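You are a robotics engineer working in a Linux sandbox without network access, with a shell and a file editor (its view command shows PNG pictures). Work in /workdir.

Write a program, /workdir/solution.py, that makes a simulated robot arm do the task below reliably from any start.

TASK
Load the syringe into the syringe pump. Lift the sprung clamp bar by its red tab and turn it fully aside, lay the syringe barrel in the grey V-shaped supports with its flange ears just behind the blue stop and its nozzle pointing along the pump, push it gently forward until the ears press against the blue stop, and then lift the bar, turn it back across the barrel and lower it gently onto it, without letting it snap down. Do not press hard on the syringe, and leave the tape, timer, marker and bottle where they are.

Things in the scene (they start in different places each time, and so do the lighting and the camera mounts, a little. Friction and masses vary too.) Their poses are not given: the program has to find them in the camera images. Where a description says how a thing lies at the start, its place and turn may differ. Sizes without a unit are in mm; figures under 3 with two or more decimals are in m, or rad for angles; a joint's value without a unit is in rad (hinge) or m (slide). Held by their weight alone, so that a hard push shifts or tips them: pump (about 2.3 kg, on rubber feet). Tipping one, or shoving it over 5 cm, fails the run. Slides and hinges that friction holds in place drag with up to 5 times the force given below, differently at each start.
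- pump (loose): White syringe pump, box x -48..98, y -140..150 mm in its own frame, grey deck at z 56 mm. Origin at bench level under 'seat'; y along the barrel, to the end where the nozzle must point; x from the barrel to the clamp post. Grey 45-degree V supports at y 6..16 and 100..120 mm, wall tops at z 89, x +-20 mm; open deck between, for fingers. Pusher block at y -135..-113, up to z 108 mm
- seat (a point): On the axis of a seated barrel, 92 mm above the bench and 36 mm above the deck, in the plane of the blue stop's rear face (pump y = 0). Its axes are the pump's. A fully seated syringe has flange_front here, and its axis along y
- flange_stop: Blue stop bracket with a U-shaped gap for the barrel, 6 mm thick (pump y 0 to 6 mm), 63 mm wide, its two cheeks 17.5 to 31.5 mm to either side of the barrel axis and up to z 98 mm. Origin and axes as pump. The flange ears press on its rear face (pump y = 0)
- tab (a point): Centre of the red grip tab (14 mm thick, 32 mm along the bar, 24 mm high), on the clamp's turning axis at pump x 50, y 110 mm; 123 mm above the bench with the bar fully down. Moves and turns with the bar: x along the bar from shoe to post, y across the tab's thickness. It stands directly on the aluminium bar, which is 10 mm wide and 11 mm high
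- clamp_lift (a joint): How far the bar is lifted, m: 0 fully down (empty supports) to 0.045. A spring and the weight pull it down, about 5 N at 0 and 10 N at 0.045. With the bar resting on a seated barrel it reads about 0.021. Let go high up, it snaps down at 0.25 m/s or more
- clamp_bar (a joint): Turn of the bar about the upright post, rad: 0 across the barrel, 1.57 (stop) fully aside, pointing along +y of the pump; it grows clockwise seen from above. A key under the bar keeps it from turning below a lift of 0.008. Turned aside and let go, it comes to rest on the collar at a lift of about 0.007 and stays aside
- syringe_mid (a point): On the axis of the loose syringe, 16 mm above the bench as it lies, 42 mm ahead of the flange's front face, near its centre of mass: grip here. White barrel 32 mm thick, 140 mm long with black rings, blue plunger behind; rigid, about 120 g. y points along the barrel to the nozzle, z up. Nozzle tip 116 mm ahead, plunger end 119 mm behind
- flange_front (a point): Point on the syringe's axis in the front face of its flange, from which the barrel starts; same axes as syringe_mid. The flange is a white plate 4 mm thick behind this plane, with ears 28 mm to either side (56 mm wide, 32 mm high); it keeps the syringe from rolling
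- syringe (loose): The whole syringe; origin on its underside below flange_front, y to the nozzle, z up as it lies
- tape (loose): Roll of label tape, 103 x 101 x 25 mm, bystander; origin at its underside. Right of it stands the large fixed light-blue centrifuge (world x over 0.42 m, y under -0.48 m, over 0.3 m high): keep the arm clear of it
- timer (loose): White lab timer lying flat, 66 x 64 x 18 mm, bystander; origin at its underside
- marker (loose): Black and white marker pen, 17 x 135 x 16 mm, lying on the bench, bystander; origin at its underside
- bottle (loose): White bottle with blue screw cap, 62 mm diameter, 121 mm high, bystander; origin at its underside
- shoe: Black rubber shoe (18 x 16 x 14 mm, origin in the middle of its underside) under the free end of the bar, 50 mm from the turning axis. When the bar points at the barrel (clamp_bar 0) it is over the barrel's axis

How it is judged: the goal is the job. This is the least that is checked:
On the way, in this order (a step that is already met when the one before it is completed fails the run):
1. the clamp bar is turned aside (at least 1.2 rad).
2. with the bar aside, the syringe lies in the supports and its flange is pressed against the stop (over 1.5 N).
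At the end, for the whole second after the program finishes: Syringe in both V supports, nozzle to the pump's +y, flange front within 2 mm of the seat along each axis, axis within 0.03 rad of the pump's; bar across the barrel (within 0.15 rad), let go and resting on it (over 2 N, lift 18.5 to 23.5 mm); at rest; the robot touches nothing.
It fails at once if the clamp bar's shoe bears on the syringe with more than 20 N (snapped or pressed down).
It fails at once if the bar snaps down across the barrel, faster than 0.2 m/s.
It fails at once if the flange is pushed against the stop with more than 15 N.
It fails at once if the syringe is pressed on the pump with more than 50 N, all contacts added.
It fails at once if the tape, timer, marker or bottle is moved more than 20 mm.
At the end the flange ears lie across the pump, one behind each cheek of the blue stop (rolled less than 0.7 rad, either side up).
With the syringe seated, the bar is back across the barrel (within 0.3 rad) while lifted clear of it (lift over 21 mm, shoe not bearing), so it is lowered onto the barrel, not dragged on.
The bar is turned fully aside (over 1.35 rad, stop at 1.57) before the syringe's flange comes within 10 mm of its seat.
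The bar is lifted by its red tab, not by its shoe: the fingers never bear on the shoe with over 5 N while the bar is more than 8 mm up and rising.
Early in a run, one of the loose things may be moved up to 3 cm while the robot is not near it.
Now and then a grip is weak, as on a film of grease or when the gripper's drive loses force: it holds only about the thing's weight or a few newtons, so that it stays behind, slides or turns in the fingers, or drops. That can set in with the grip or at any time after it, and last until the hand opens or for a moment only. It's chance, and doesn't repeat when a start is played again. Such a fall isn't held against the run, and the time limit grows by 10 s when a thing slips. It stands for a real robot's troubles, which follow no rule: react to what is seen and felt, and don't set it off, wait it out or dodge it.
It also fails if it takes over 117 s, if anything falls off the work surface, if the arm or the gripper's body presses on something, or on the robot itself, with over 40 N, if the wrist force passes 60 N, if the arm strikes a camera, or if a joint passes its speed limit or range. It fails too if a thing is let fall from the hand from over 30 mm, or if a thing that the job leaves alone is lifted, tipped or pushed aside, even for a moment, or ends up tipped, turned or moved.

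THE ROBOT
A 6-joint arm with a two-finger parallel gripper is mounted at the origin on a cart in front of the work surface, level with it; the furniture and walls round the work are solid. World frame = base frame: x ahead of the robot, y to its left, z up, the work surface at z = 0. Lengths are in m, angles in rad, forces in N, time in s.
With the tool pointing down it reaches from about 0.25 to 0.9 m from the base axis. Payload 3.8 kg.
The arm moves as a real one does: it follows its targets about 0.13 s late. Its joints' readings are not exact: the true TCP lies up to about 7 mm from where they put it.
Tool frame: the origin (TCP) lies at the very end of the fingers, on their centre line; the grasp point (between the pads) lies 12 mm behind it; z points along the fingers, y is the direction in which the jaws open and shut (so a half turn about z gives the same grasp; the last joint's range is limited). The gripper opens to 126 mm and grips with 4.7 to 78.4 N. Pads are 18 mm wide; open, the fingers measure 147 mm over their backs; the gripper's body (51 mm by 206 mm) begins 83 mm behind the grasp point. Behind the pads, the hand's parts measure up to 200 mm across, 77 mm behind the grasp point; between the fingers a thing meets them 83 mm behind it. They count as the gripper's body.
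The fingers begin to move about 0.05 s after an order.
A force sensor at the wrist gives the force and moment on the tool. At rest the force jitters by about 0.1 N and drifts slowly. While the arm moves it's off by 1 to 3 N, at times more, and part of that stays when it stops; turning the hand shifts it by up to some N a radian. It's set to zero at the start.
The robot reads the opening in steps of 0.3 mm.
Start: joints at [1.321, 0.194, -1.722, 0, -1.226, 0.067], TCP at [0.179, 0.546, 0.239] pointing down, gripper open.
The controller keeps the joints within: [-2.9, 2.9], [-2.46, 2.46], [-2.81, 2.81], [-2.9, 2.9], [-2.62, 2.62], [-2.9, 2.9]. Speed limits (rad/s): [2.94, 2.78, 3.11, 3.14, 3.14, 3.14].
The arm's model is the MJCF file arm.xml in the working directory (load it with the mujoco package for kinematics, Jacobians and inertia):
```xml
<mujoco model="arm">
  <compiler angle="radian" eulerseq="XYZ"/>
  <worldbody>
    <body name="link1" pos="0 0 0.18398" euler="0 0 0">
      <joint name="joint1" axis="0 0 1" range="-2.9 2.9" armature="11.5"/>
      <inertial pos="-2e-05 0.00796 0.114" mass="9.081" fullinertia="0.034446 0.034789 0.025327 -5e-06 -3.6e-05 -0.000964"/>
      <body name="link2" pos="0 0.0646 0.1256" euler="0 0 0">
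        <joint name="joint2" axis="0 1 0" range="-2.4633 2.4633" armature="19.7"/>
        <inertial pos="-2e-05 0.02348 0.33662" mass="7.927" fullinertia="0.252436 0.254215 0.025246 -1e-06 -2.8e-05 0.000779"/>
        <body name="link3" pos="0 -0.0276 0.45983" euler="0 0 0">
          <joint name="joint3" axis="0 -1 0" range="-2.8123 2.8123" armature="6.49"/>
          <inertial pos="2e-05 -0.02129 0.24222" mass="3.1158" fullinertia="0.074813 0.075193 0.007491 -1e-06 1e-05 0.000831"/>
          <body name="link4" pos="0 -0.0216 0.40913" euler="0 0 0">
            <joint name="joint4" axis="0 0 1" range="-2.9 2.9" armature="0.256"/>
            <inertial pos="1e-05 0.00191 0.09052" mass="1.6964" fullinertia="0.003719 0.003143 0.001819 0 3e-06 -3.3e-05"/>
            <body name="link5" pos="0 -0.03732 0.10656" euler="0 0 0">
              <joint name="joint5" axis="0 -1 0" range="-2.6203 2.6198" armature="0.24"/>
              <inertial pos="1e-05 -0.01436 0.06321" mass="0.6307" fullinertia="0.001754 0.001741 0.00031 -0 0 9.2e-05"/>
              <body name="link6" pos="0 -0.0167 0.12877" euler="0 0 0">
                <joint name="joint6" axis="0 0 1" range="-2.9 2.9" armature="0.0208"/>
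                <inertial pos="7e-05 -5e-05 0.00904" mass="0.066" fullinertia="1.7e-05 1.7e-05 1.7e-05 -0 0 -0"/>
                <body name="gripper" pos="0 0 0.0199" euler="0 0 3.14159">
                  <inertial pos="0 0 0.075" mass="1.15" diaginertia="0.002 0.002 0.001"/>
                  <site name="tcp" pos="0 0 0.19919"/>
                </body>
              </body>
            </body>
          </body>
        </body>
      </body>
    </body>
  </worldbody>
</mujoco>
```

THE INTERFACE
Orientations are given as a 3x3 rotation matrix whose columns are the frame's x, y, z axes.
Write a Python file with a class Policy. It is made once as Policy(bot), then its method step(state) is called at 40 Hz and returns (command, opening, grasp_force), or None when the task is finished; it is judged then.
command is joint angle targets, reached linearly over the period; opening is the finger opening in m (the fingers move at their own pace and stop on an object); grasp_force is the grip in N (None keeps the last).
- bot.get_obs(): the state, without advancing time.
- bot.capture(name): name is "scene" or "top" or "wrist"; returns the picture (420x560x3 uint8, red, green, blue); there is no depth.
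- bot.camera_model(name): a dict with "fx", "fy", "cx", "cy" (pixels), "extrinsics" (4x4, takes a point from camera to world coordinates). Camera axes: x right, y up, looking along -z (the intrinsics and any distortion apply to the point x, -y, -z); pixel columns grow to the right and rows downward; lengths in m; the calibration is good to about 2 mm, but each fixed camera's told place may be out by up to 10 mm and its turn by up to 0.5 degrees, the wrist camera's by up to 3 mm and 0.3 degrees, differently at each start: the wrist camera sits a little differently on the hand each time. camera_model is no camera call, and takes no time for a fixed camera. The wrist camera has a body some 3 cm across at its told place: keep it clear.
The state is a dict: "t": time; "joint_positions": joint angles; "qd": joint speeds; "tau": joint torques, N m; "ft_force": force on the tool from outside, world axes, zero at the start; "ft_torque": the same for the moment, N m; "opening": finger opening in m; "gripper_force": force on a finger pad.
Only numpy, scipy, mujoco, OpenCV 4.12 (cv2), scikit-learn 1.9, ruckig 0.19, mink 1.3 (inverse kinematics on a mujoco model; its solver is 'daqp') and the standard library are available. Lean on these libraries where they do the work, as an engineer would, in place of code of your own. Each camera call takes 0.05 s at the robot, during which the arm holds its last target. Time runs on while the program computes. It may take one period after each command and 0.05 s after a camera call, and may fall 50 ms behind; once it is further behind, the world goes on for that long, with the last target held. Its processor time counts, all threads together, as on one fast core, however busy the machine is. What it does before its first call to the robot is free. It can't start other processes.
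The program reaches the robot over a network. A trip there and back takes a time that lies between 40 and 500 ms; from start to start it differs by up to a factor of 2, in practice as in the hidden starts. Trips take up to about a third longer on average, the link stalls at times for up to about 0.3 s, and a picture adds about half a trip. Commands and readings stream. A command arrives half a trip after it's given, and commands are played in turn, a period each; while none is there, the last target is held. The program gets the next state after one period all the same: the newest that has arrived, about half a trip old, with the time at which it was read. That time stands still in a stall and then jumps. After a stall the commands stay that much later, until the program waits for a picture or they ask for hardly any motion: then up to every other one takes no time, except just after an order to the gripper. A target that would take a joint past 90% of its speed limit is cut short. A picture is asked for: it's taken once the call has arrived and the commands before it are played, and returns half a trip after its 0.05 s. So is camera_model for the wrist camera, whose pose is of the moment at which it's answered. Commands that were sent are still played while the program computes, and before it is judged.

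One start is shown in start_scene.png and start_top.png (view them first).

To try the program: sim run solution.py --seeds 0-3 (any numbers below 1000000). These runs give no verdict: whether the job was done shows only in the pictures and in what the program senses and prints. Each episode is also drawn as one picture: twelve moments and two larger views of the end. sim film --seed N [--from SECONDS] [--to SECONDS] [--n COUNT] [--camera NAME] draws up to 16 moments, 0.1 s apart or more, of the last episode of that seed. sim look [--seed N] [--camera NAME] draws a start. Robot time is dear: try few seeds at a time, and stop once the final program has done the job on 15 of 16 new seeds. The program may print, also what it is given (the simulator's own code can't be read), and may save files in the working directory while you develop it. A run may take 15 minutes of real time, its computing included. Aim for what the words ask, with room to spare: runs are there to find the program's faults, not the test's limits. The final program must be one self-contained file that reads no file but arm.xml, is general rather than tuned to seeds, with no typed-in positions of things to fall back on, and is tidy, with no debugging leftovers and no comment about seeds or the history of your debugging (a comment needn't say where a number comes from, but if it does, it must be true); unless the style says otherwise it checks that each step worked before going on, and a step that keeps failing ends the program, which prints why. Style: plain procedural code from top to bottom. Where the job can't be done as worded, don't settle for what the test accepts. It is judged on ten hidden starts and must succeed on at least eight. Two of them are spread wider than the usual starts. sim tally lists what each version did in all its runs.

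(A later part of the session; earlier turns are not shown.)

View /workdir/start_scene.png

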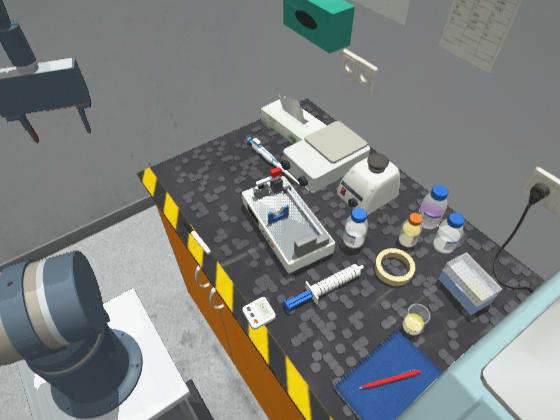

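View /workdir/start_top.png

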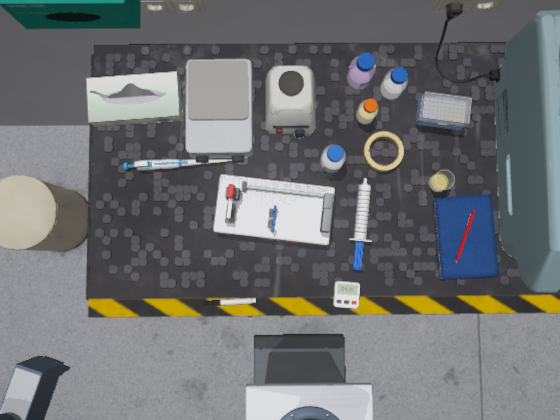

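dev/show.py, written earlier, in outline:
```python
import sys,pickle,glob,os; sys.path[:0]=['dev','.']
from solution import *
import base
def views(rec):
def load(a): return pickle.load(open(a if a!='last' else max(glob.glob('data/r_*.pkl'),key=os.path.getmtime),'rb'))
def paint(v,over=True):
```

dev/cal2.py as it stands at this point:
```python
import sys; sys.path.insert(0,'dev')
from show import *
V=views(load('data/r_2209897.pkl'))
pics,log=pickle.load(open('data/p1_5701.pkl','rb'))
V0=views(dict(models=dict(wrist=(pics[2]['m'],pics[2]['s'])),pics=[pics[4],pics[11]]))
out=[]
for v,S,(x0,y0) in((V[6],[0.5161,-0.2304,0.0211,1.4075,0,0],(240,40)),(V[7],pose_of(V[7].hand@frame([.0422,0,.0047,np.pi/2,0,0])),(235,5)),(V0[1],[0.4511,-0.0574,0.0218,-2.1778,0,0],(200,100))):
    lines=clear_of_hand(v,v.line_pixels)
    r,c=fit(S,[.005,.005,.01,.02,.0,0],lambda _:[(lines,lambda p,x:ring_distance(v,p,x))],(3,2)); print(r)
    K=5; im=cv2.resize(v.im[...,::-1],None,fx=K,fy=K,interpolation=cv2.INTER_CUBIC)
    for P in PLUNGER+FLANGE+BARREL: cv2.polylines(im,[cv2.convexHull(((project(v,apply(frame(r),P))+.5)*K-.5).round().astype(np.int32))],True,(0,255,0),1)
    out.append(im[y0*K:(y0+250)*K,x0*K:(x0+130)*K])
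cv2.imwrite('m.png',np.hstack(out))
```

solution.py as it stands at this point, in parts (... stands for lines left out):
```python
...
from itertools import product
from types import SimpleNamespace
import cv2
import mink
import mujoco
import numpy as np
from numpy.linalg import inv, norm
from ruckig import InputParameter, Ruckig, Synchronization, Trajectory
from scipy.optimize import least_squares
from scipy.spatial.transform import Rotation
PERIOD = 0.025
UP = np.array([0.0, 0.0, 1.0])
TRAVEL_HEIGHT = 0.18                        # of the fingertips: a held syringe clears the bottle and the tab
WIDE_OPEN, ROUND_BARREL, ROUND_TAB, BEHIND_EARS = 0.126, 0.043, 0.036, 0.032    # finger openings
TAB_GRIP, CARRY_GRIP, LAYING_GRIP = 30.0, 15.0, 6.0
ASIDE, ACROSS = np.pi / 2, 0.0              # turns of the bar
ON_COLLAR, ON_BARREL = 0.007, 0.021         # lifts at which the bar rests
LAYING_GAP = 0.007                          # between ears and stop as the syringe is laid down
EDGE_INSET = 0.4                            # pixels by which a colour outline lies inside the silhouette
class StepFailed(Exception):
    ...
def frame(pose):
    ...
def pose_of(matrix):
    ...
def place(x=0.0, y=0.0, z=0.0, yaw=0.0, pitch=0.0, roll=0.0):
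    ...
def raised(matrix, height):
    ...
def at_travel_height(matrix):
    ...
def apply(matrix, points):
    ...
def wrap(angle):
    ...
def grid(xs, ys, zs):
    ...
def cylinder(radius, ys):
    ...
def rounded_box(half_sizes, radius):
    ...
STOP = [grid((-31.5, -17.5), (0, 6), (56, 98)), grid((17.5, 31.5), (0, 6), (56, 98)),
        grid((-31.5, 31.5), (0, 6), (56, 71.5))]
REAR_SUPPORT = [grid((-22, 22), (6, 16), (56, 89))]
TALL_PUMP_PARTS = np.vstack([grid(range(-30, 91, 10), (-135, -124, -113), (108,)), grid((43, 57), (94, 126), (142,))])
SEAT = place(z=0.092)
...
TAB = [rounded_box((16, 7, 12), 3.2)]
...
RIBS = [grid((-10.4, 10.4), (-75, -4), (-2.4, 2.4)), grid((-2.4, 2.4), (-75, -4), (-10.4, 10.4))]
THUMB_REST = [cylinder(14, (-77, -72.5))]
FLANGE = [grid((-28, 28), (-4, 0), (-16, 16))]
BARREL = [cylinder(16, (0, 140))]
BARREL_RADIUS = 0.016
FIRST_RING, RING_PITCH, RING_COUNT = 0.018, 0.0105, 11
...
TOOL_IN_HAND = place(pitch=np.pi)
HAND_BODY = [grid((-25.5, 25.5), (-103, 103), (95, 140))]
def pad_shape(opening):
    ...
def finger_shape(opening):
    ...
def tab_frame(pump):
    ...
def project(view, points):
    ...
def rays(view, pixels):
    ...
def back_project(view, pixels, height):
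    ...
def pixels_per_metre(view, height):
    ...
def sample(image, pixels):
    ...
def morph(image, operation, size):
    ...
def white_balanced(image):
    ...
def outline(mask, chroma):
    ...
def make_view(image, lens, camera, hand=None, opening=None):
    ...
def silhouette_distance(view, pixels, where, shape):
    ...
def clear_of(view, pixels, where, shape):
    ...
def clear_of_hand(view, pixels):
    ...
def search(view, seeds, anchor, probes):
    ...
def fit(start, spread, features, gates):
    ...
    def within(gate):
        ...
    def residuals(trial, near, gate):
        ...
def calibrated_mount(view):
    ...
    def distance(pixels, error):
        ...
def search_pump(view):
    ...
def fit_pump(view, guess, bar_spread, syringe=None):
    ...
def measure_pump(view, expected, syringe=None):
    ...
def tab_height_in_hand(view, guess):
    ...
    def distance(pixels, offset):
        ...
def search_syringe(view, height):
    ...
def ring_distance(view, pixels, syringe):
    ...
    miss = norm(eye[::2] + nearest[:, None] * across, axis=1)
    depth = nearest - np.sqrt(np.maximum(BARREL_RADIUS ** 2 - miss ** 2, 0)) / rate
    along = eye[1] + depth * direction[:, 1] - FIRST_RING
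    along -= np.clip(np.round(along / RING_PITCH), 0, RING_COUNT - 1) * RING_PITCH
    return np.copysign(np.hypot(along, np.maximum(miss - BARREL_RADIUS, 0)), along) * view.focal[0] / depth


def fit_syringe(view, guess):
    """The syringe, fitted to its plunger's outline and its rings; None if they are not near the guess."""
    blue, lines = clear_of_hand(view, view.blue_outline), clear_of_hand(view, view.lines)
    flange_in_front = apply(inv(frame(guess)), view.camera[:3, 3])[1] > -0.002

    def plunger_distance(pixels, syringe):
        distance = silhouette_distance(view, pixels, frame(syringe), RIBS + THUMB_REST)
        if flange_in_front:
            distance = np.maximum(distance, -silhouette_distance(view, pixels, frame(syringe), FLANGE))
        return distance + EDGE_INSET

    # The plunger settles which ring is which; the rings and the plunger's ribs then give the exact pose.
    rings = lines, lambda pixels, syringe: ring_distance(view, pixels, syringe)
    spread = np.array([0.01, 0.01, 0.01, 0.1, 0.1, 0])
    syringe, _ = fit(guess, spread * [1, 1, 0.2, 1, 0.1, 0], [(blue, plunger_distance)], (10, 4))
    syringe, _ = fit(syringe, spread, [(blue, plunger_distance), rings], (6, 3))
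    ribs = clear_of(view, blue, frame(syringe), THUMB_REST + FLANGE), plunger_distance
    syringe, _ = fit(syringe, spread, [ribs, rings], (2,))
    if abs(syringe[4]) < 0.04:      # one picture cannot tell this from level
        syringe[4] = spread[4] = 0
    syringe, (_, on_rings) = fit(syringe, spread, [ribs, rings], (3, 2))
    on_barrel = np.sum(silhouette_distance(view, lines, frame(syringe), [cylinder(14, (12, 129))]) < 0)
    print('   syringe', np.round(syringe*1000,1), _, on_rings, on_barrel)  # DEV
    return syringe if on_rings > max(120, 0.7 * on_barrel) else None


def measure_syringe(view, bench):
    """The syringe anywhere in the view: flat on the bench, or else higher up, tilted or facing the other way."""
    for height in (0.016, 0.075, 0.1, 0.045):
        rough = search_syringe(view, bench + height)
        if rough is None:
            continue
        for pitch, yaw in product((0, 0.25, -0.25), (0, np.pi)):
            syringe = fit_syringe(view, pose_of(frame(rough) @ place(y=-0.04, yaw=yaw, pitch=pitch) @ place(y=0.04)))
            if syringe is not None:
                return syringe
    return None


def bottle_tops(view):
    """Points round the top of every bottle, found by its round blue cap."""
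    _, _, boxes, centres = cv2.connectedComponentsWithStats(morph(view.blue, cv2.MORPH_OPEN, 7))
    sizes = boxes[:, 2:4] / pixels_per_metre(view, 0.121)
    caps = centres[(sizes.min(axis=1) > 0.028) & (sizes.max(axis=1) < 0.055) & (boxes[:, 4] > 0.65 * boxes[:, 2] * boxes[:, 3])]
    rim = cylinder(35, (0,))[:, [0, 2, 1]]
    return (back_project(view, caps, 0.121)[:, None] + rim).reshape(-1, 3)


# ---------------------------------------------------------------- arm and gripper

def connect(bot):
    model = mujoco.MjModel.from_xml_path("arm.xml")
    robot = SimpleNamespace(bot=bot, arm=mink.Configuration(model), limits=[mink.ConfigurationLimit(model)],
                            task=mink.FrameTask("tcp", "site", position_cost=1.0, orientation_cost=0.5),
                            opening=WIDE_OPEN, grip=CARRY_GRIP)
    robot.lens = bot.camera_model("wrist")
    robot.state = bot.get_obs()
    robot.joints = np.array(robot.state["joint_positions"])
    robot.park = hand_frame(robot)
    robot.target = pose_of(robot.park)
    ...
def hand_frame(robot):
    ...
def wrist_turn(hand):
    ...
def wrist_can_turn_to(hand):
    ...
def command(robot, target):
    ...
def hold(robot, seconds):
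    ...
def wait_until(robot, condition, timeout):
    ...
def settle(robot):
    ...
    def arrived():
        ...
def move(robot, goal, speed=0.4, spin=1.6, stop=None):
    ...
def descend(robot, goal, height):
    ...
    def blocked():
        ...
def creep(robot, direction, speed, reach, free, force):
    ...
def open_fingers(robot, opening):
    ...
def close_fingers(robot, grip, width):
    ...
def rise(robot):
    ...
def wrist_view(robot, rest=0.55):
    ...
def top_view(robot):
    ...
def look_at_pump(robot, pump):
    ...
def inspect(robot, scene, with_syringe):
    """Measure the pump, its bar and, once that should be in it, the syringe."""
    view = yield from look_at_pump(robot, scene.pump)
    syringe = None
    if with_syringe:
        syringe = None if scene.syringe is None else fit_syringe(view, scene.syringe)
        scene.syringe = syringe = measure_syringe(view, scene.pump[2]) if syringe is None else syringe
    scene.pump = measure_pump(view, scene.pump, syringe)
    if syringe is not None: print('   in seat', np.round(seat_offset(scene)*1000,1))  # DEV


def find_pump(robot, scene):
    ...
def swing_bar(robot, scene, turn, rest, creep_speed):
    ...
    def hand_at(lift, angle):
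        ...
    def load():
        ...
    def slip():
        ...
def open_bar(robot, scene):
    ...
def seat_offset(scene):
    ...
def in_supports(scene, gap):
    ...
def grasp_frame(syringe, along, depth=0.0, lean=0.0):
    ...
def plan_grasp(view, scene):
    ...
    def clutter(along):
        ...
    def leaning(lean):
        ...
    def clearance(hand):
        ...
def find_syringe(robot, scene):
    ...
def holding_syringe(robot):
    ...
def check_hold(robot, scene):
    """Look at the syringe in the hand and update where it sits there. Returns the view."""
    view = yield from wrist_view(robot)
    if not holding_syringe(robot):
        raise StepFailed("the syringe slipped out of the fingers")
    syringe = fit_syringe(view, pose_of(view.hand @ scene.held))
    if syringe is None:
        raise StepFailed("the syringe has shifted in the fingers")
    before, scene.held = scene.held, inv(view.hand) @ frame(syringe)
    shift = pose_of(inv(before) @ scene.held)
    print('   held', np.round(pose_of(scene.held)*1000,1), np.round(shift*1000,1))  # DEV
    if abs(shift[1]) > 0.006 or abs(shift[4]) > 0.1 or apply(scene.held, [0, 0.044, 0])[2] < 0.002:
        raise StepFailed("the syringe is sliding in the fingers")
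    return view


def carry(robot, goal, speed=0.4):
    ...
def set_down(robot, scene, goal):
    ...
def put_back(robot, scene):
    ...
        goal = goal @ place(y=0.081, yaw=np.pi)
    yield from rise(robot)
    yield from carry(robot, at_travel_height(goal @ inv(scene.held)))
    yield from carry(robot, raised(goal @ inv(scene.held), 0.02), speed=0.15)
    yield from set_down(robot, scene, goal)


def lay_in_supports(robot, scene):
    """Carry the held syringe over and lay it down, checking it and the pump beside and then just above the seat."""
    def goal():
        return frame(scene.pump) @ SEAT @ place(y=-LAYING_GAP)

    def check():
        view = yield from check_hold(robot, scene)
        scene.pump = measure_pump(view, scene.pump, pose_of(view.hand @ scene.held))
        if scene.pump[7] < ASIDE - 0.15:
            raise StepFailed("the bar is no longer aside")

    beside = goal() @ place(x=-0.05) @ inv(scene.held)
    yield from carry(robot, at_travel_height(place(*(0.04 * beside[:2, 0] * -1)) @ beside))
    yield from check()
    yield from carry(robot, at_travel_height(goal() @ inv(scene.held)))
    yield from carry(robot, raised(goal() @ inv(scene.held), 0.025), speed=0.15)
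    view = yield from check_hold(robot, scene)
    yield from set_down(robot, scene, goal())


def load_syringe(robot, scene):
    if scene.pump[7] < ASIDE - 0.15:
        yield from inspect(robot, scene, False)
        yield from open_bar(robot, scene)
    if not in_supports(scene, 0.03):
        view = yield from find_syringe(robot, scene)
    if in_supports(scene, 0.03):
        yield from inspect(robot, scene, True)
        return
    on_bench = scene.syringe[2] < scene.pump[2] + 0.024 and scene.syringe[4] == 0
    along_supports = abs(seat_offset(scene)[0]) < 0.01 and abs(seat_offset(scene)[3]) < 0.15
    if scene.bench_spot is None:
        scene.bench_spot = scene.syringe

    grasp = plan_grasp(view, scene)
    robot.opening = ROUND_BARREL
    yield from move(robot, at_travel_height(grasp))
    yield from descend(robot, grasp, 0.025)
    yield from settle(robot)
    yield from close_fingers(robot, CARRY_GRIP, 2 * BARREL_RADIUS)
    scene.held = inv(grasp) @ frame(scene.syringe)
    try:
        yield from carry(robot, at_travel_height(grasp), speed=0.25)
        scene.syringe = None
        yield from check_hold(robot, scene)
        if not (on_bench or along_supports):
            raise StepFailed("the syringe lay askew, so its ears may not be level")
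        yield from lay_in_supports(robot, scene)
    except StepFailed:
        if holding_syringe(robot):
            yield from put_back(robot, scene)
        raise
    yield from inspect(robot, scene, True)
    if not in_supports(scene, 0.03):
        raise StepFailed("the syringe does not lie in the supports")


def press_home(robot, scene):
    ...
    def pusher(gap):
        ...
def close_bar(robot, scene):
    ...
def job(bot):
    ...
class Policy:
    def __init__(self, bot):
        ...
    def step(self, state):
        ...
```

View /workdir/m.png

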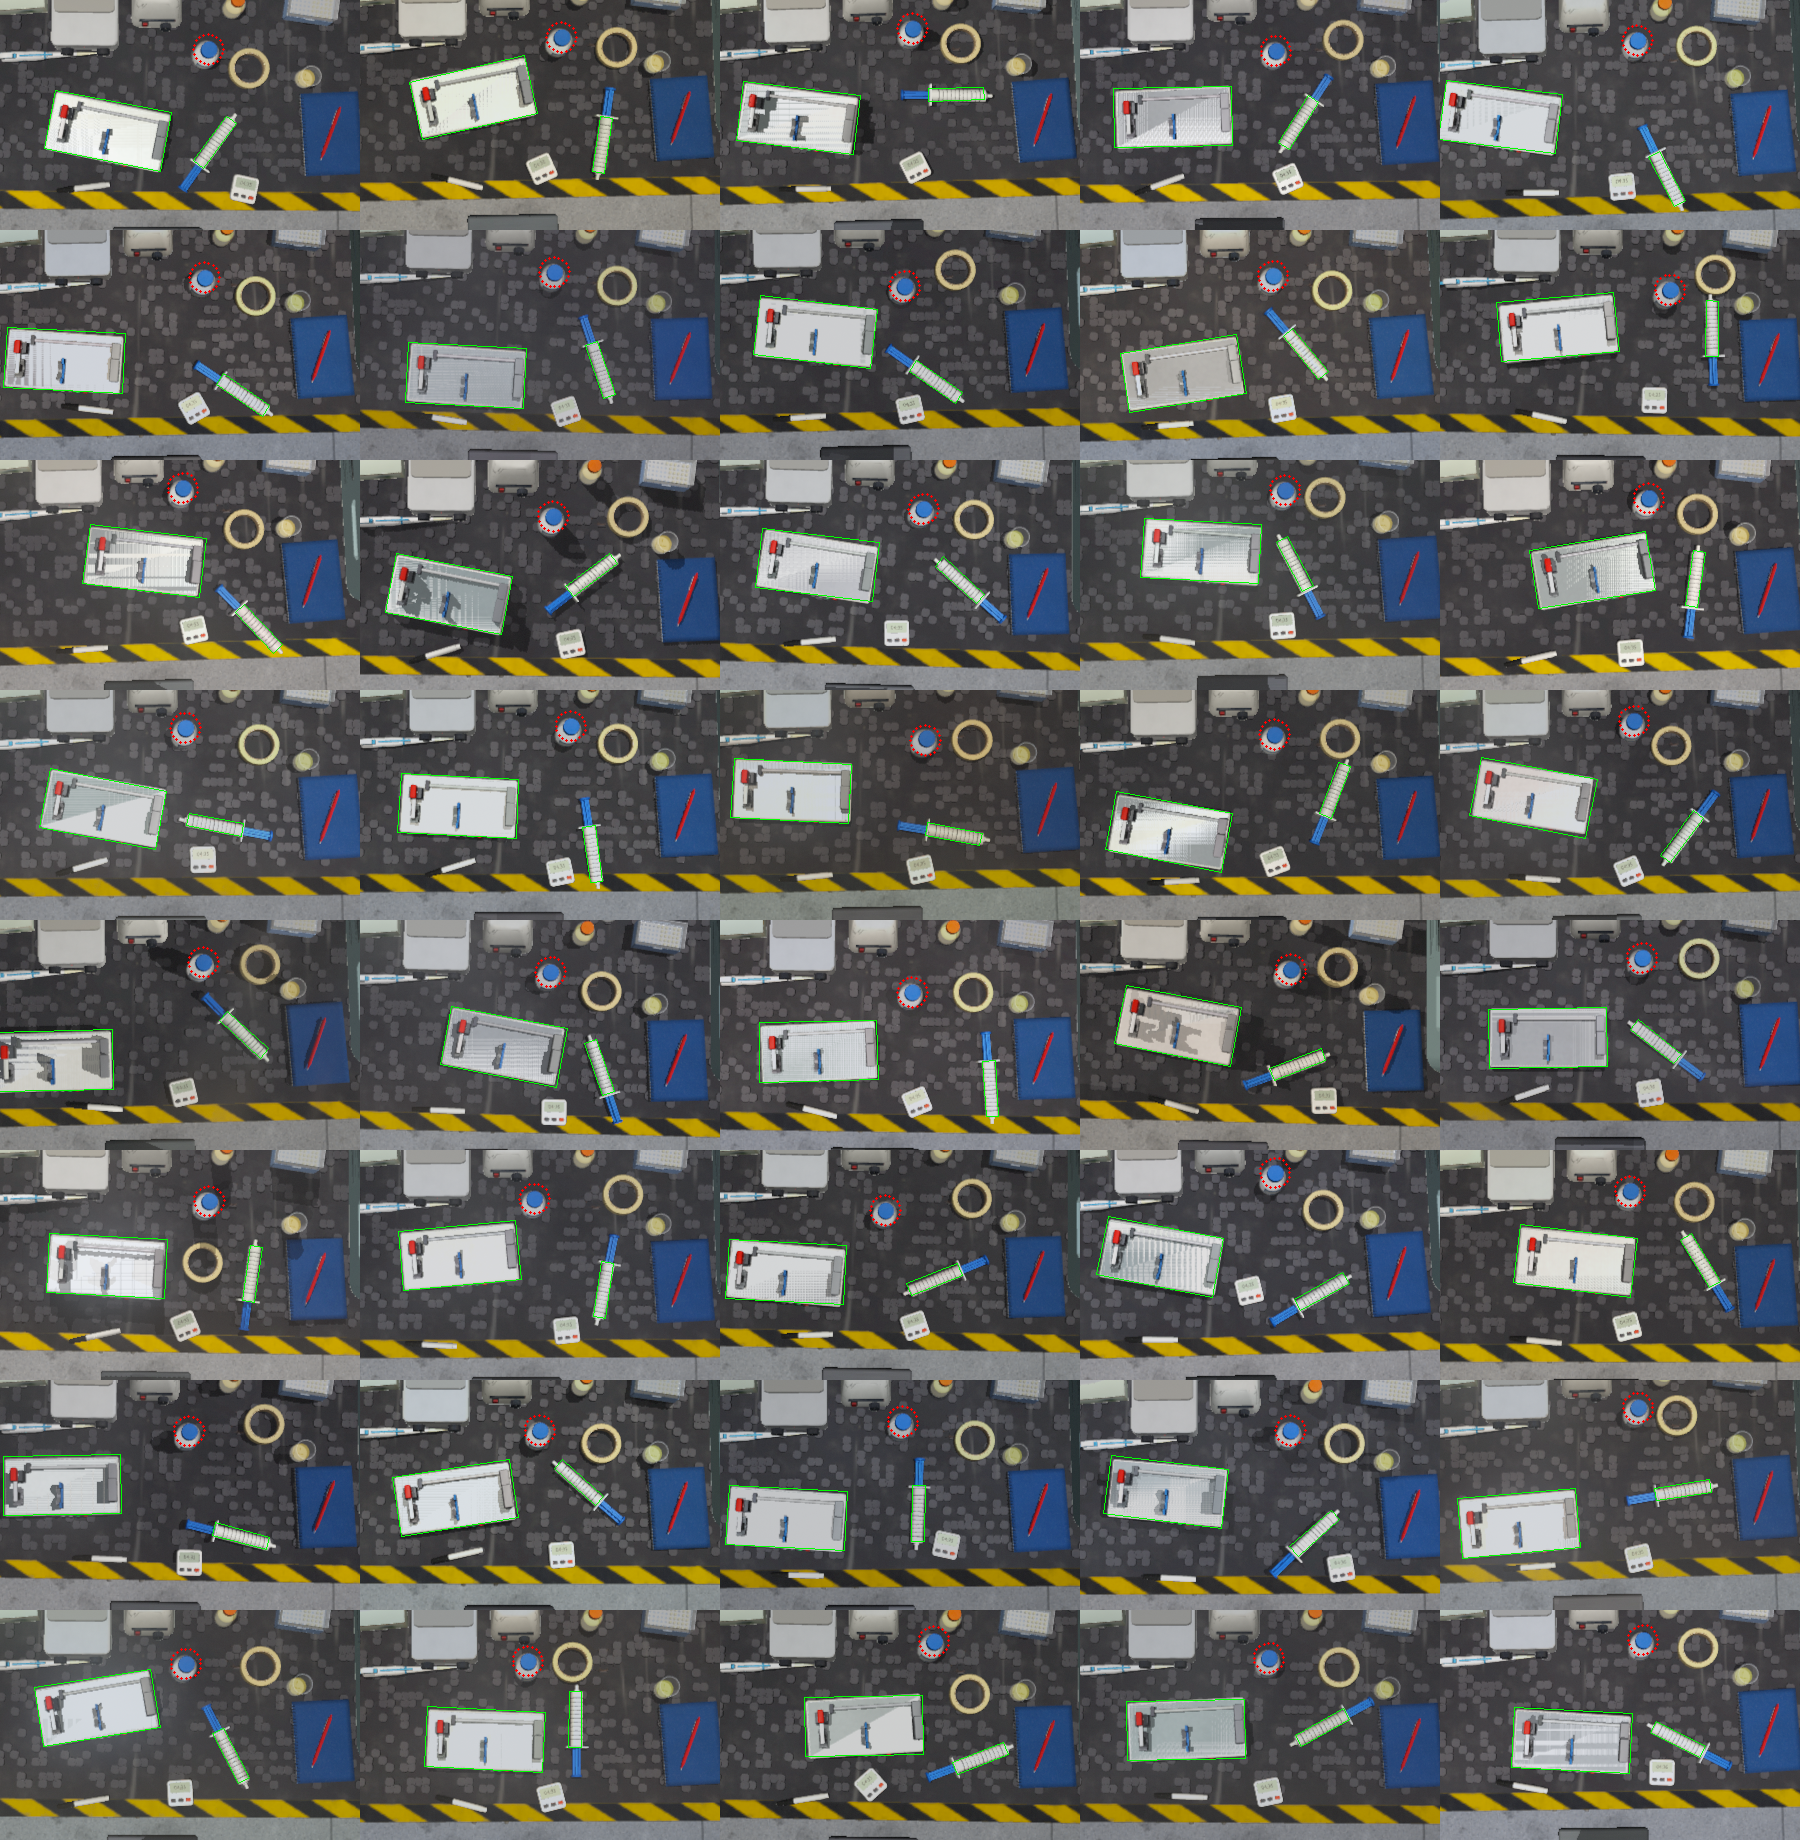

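```bash
cd /workdir; python - <<'E'
s=open('solution.py').read()
a=s.index('def fit_syringe'); b=s.index('def bottle_tops')
s=s[:a]+'''def fit_syringe(view, guess):
    """The syringe, fitted to its plunger's outline and its rings, and the number of pixels that bear it out.

    Gives None and 0 if they are not near the guess.
    """
    blue, lines = clear_of_hand(view, view.blue_outline), clear_of_hand(view, view.lines)
    flange_in_front = apply(inv(frame(guess)), view.camera[:3, 3])[1] > -0.002

    def plunger_distance(pixels, syringe):
        distance = silhouette_distance(view, pixels, frame(syringe), RIBS + THUMB_REST)
        if flange_in_front:
            distance = np.maximum(distance, -silhouette_distance(view, pixels, frame(syringe), FLANGE))
        return distance + EDGE_INSET

    def support(syringe):
        return sum(np.sum(np.abs(distance(pixels, syringe)) < 1.5) for pixels, distance in (plunger, rings))

    plunger = blue, plunger_distance
    rings = lines, lambda pixels, syringe: ring_distance(view, pixels, syringe)
    spread = np.array([0.01, 0.01, 0.01, 0.1, 0.1, 0])
    syringe, _ = fit(guess, spread * [1, 1, 0.2, 1, 0.1, 0], [plunger], (10, 4))
    syringe, _ = fit(syringe, spread, [plunger, rings], (6, 3))
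    # The rings look alike, so the fit may have locked on a ring or two off.
    syringe = max((pose_of(frame(syringe) @ place(y=n * RING_PITCH)) for n in (0, -1, 1, -2, 2)), key=support)
    ribs = clear_of(view, blue, frame(syringe), THUMB_REST + FLANGE), plunger_distance
    syringe, _ = fit(syringe, spread, [ribs, rings], (3, 2))
    if abs(syringe[4]) < 0.04:      # one picture cannot tell this from level
        syringe[4] = spread[4] = 0
    syringe, (_, on_rings) = fit(syringe, spread, [ribs, rings], (3, 2))
    on_barrel = np.sum(silhouette_distance(view, lines, frame(syringe), [cylinder(15, (12, 129))]) < 0)
    print('   syringe', np.round(syringe*1000,1), _, on_rings, on_barrel, support(syringe))  # DEV
    return (syringe, support(syringe)) if on_rings > max(150, 0.7 * on_barrel) else (None, 0)


def lies_on_bench(syringe, bench):
    return abs(syringe[2] - bench - BARREL_RADIUS) < 0.007 and syringe[4] == 0


def measure_syringe(view, bench):
    """The syringe anywhere in the view: flat on the bench, or else higher up, tilted or facing the other way."""
    fits = [(None, 0)]
    for height in (BARREL_RADIUS, 0.045, 0.075, 0.1):
        rough = search_syringe(view, bench + height)
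        if rough is None:
            continue
        for pitch, yaw in product((0, 0.25, -0.25), (0, np.pi)):
            guess = frame(rough) @ place(y=-0.04, yaw=yaw, pitch=pitch) @ place(y=0.04)
            syringe, support = fit_syringe(view, pose_of(guess))
            if syringe is not None and lies_on_bench(syringe, bench):
                return syringe
            fits.append((syringe, support))
    return max(fits, key=lambda found: found[1])[0]


'''+s[b:]
s=s.replace("else fit_syringe(view, scene.syringe)\n","else fit_syringe(view, scene.syringe)[0]\n").replace("syringe = fit_syringe(view, pose_of(view.hand @ scene.held))","syringe, _ = fit_syringe(view, pose_of(view.hand @ scene.held))")
s=s.replace("on_bench = scene.syringe[2] < scene.pump[2] + 0.024 and scene.syringe[4] == 0","on_bench = lies_on_bench(scene.syringe, scene.pump[2])")
a=s.index('def lay_in_supports'); b=s.index('def load_syringe')
s=s[:a]+'''def lay_in_supports(robot, scene):
    """Carry the held syringe over and lay it down, checking it and the pump beside and then just above the seat."""
    def goal():
        return frame(scene.pump) @ SEAT @ place(y=-LAYING_GAP)

    def hand():
        return goal() @ inv(scene.held)

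    # From here the camera sees the stop and the tab past the syringe.
    beside = goal() @ place(x=-0.05) @ inv(scene.held) @ place(x=-0.04)
    yield from carry(robot, at_travel_height(beside))
    view = yield from check_hold(robot, scene)
    scene.pump = measure_pump(view, scene.pump, pose_of(view.hand @ scene.held))
    if scene.pump[7] < ASIDE - 0.15:
        raise StepFailed("the bar is no longer aside")
    yield from carry(robot, at_travel_height(hand()))
    yield from carry(robot, raised(hand(), 0.025), speed=0.15)
    yield from check_hold(robot, scene)
    yield from set_down(robot, scene, goal())


'''+s[b:]
open('solution.py','w').write(s)
E
python - <<'E'
import sys; sys.path.insert(0,'/workdir/dev')
from show import *
import time
rec=load('data/r_2209897.pkl'); V=views(rec)
for i in (6,9,11):
    t=time.time(); print(i); print('=>',measure_syringe(V[i],.004)); print(time.time()-t)
E
```

```text
6
   search 2.82
   syringe [ 516.3 -230.8   20.2 1404.     0.     0. ] 91 503 451 661
=> [ 0.5163 -0.2308  0.0202  1.404   0.      0.    ]
0.16372203826904297
9
   search 2.44
   syringe [ 557.6  108.7   72.2  189.5 -174.     0. ] 189 139 469 404
   syringe [  568.5    49.5    73.7 -2961.8   -85.6     0. ] 140 10 65 164
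   syringe [556.9 117.   89.3 178.7  52.2  -0. ] 201 754 741 1024
   syringe [  571.3    37.3    83.7 -2944.1   307.8     0. ] 161 15 14 203
   syringe [ 556.4  111.8   60.3  199.2 -358.4    0. ] 164 108 372 329
   syringe [  569.     43.6    50.2 -2978.1  -589.      0. ] 99 7 62 147
   search 2.54
   syringe [557.5 109.2  71.8 182.9 -52.2   0. ] 191 199 525 479
   syringe [  570.5    39.8    77.6 -2958.      0.      0. ] 154 10 13 190
   syringe [557.5 111.6  80.2 161.8 332.    0. ] 142 265 785 497
   syringe [  570.9    39.3    83.2 -2949.5   163.2     0. ] 156 12 13 190
   syringe [ 557.9  108.5   68.8  184.3 -261.3    0. ] 188 125 419 387
   syringe [  570.4    39.7    75.  -2961.    -69.8     0. ] 146 10 13 201
   search 2.56
   syringe [556.8 117.1  89.1 178.6  54.1   0. ] 179 752 741 1006
   syringe [  571.2    36.5    77.9 -2957.3     0.      0. ] 162 2 13 220
   syringe [557.1 116.4  91.5 179.6  39.3   0. ] 171 760 742 1010
   syringe [  571.4    36.8    83.3 -2949.2   167.3     0. ] 173 0 13 204
   syringe [ 555.7  117.5   67.2  195.4 -311.8    0. ] 144 164 430 375
   syringe [  571.2    35.6    75.3 -2960.    -63.2     0. ] 154 2 13 220
   search 2.55
   syringe [557.  116.7  90.4 179.1  45.9   0. ] 168 753 741 1016
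   syringe [  571.     37.3    78.4 -2957.9     0.      0. ] 165 1 13 194
   syringe [557.2 118.  103.4 168.7 333.8  -0. ] 137 190 908 437
   syringe [  571.4    36.9    83.7 -2949.1   170.2     0. ] 171 0 13 200
   syringe [ 555.9  117.9   74.7  191.5 -187.9    0. ] 156 175 511 408
   syringe [  571.2    36.     76.2 -2959.1   -38.      0. ] 158 2 13 229
=> [ 0.5569  0.117   0.0893  0.1787  0.0522 -0.    ]
2.3042304515838623
11
   search 2.61
   syringe [ 552.6   76.6   38.4  182.  -228.3    0. ] 92 155 407 291
   syringe [  564.2    20.3    52.3 -2970.2     0.      0. ] 104 2 25 139
   syringe [548.   84.8  29.5  58.3 348.8  -0. ] 44 177 461 296
   syringe [  565.1    23.8    58.6 -2933.    146.5     0. ] 125 2 10 144
   syringe [ 546.9   95.8   25.9  211.1 -353.1    0. ] 92 168 348 322
   syringe [  559.     33.3    39.6 -3035.4  -284.2     0. ] 79 38 71 151
   search 2.77
   syringe [561.7  94.8  91.6 163.3  52.7   0. ] 48 547 564 644
   syringe [  567.3    18.9    64.  -2920.2   197.4     0. ] 125 1 1 150
   syringe [562.6  85.2  88.9 152.3  95.4  -0. ] 35 481 504 576
   syringe [  567.4    19.5    64.4 -2909.8   230.4     0. ] 128 1 1 153
   syringe [ 553.3   93.6   55.2  197.3 -226.2    0. ] 130 163 372 346
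   syringe [  559.8    34.7    42.2 -3003.5  -212.8     0. ] 81 37 77 147
   search 2.74
   syringe [ 553.6  108.2   67.5  175.5 -103.9    0. ] 131 233 472 411
   syringe [  567.4    19.2    64.2 -2917.5   206.3     0. ] 126 1 1 150
   syringe [561.5  94.9  91.5 161.9  55.9   0. ] 47 546 558 648
   syringe [  568.6    20.6    70.1 -2877.6   354.9    -0. ] 125 0 1 147
   syringe [553.6  97.6  60.  155.1 -19.9   0. ] 128 204 449 396
   syringe [  567.4    19.     64.1 -2922.2   190.7     0. ] 123 1 1 149
   search 2.79
   syringe [559.6 115.   96.3 180.7   0.    0. ] 66 620 627 768
   syringe [  567.4    19.4    64.3 -2916.3   210.2    -0. ] 126 1 1 151
   syringe [561.1 104.9  95.1 176.2  18.3   0. ] 50 549 542 653
   syringe [  569.9    16.7    72.5 -2874.8   365.8    -0. ] 123 1 1 144
   syringe [ 554.9  108.7   73.3  190.  -158.3    0. ] 113 221 474 435
   syringe [  567.4    19.1    64.3 -2920.3   196.7     0. ] 123 1 1 149
=> [0.5596 0.115  0.0963 0.1807 0.     0.    ]
2.231813669204712
```

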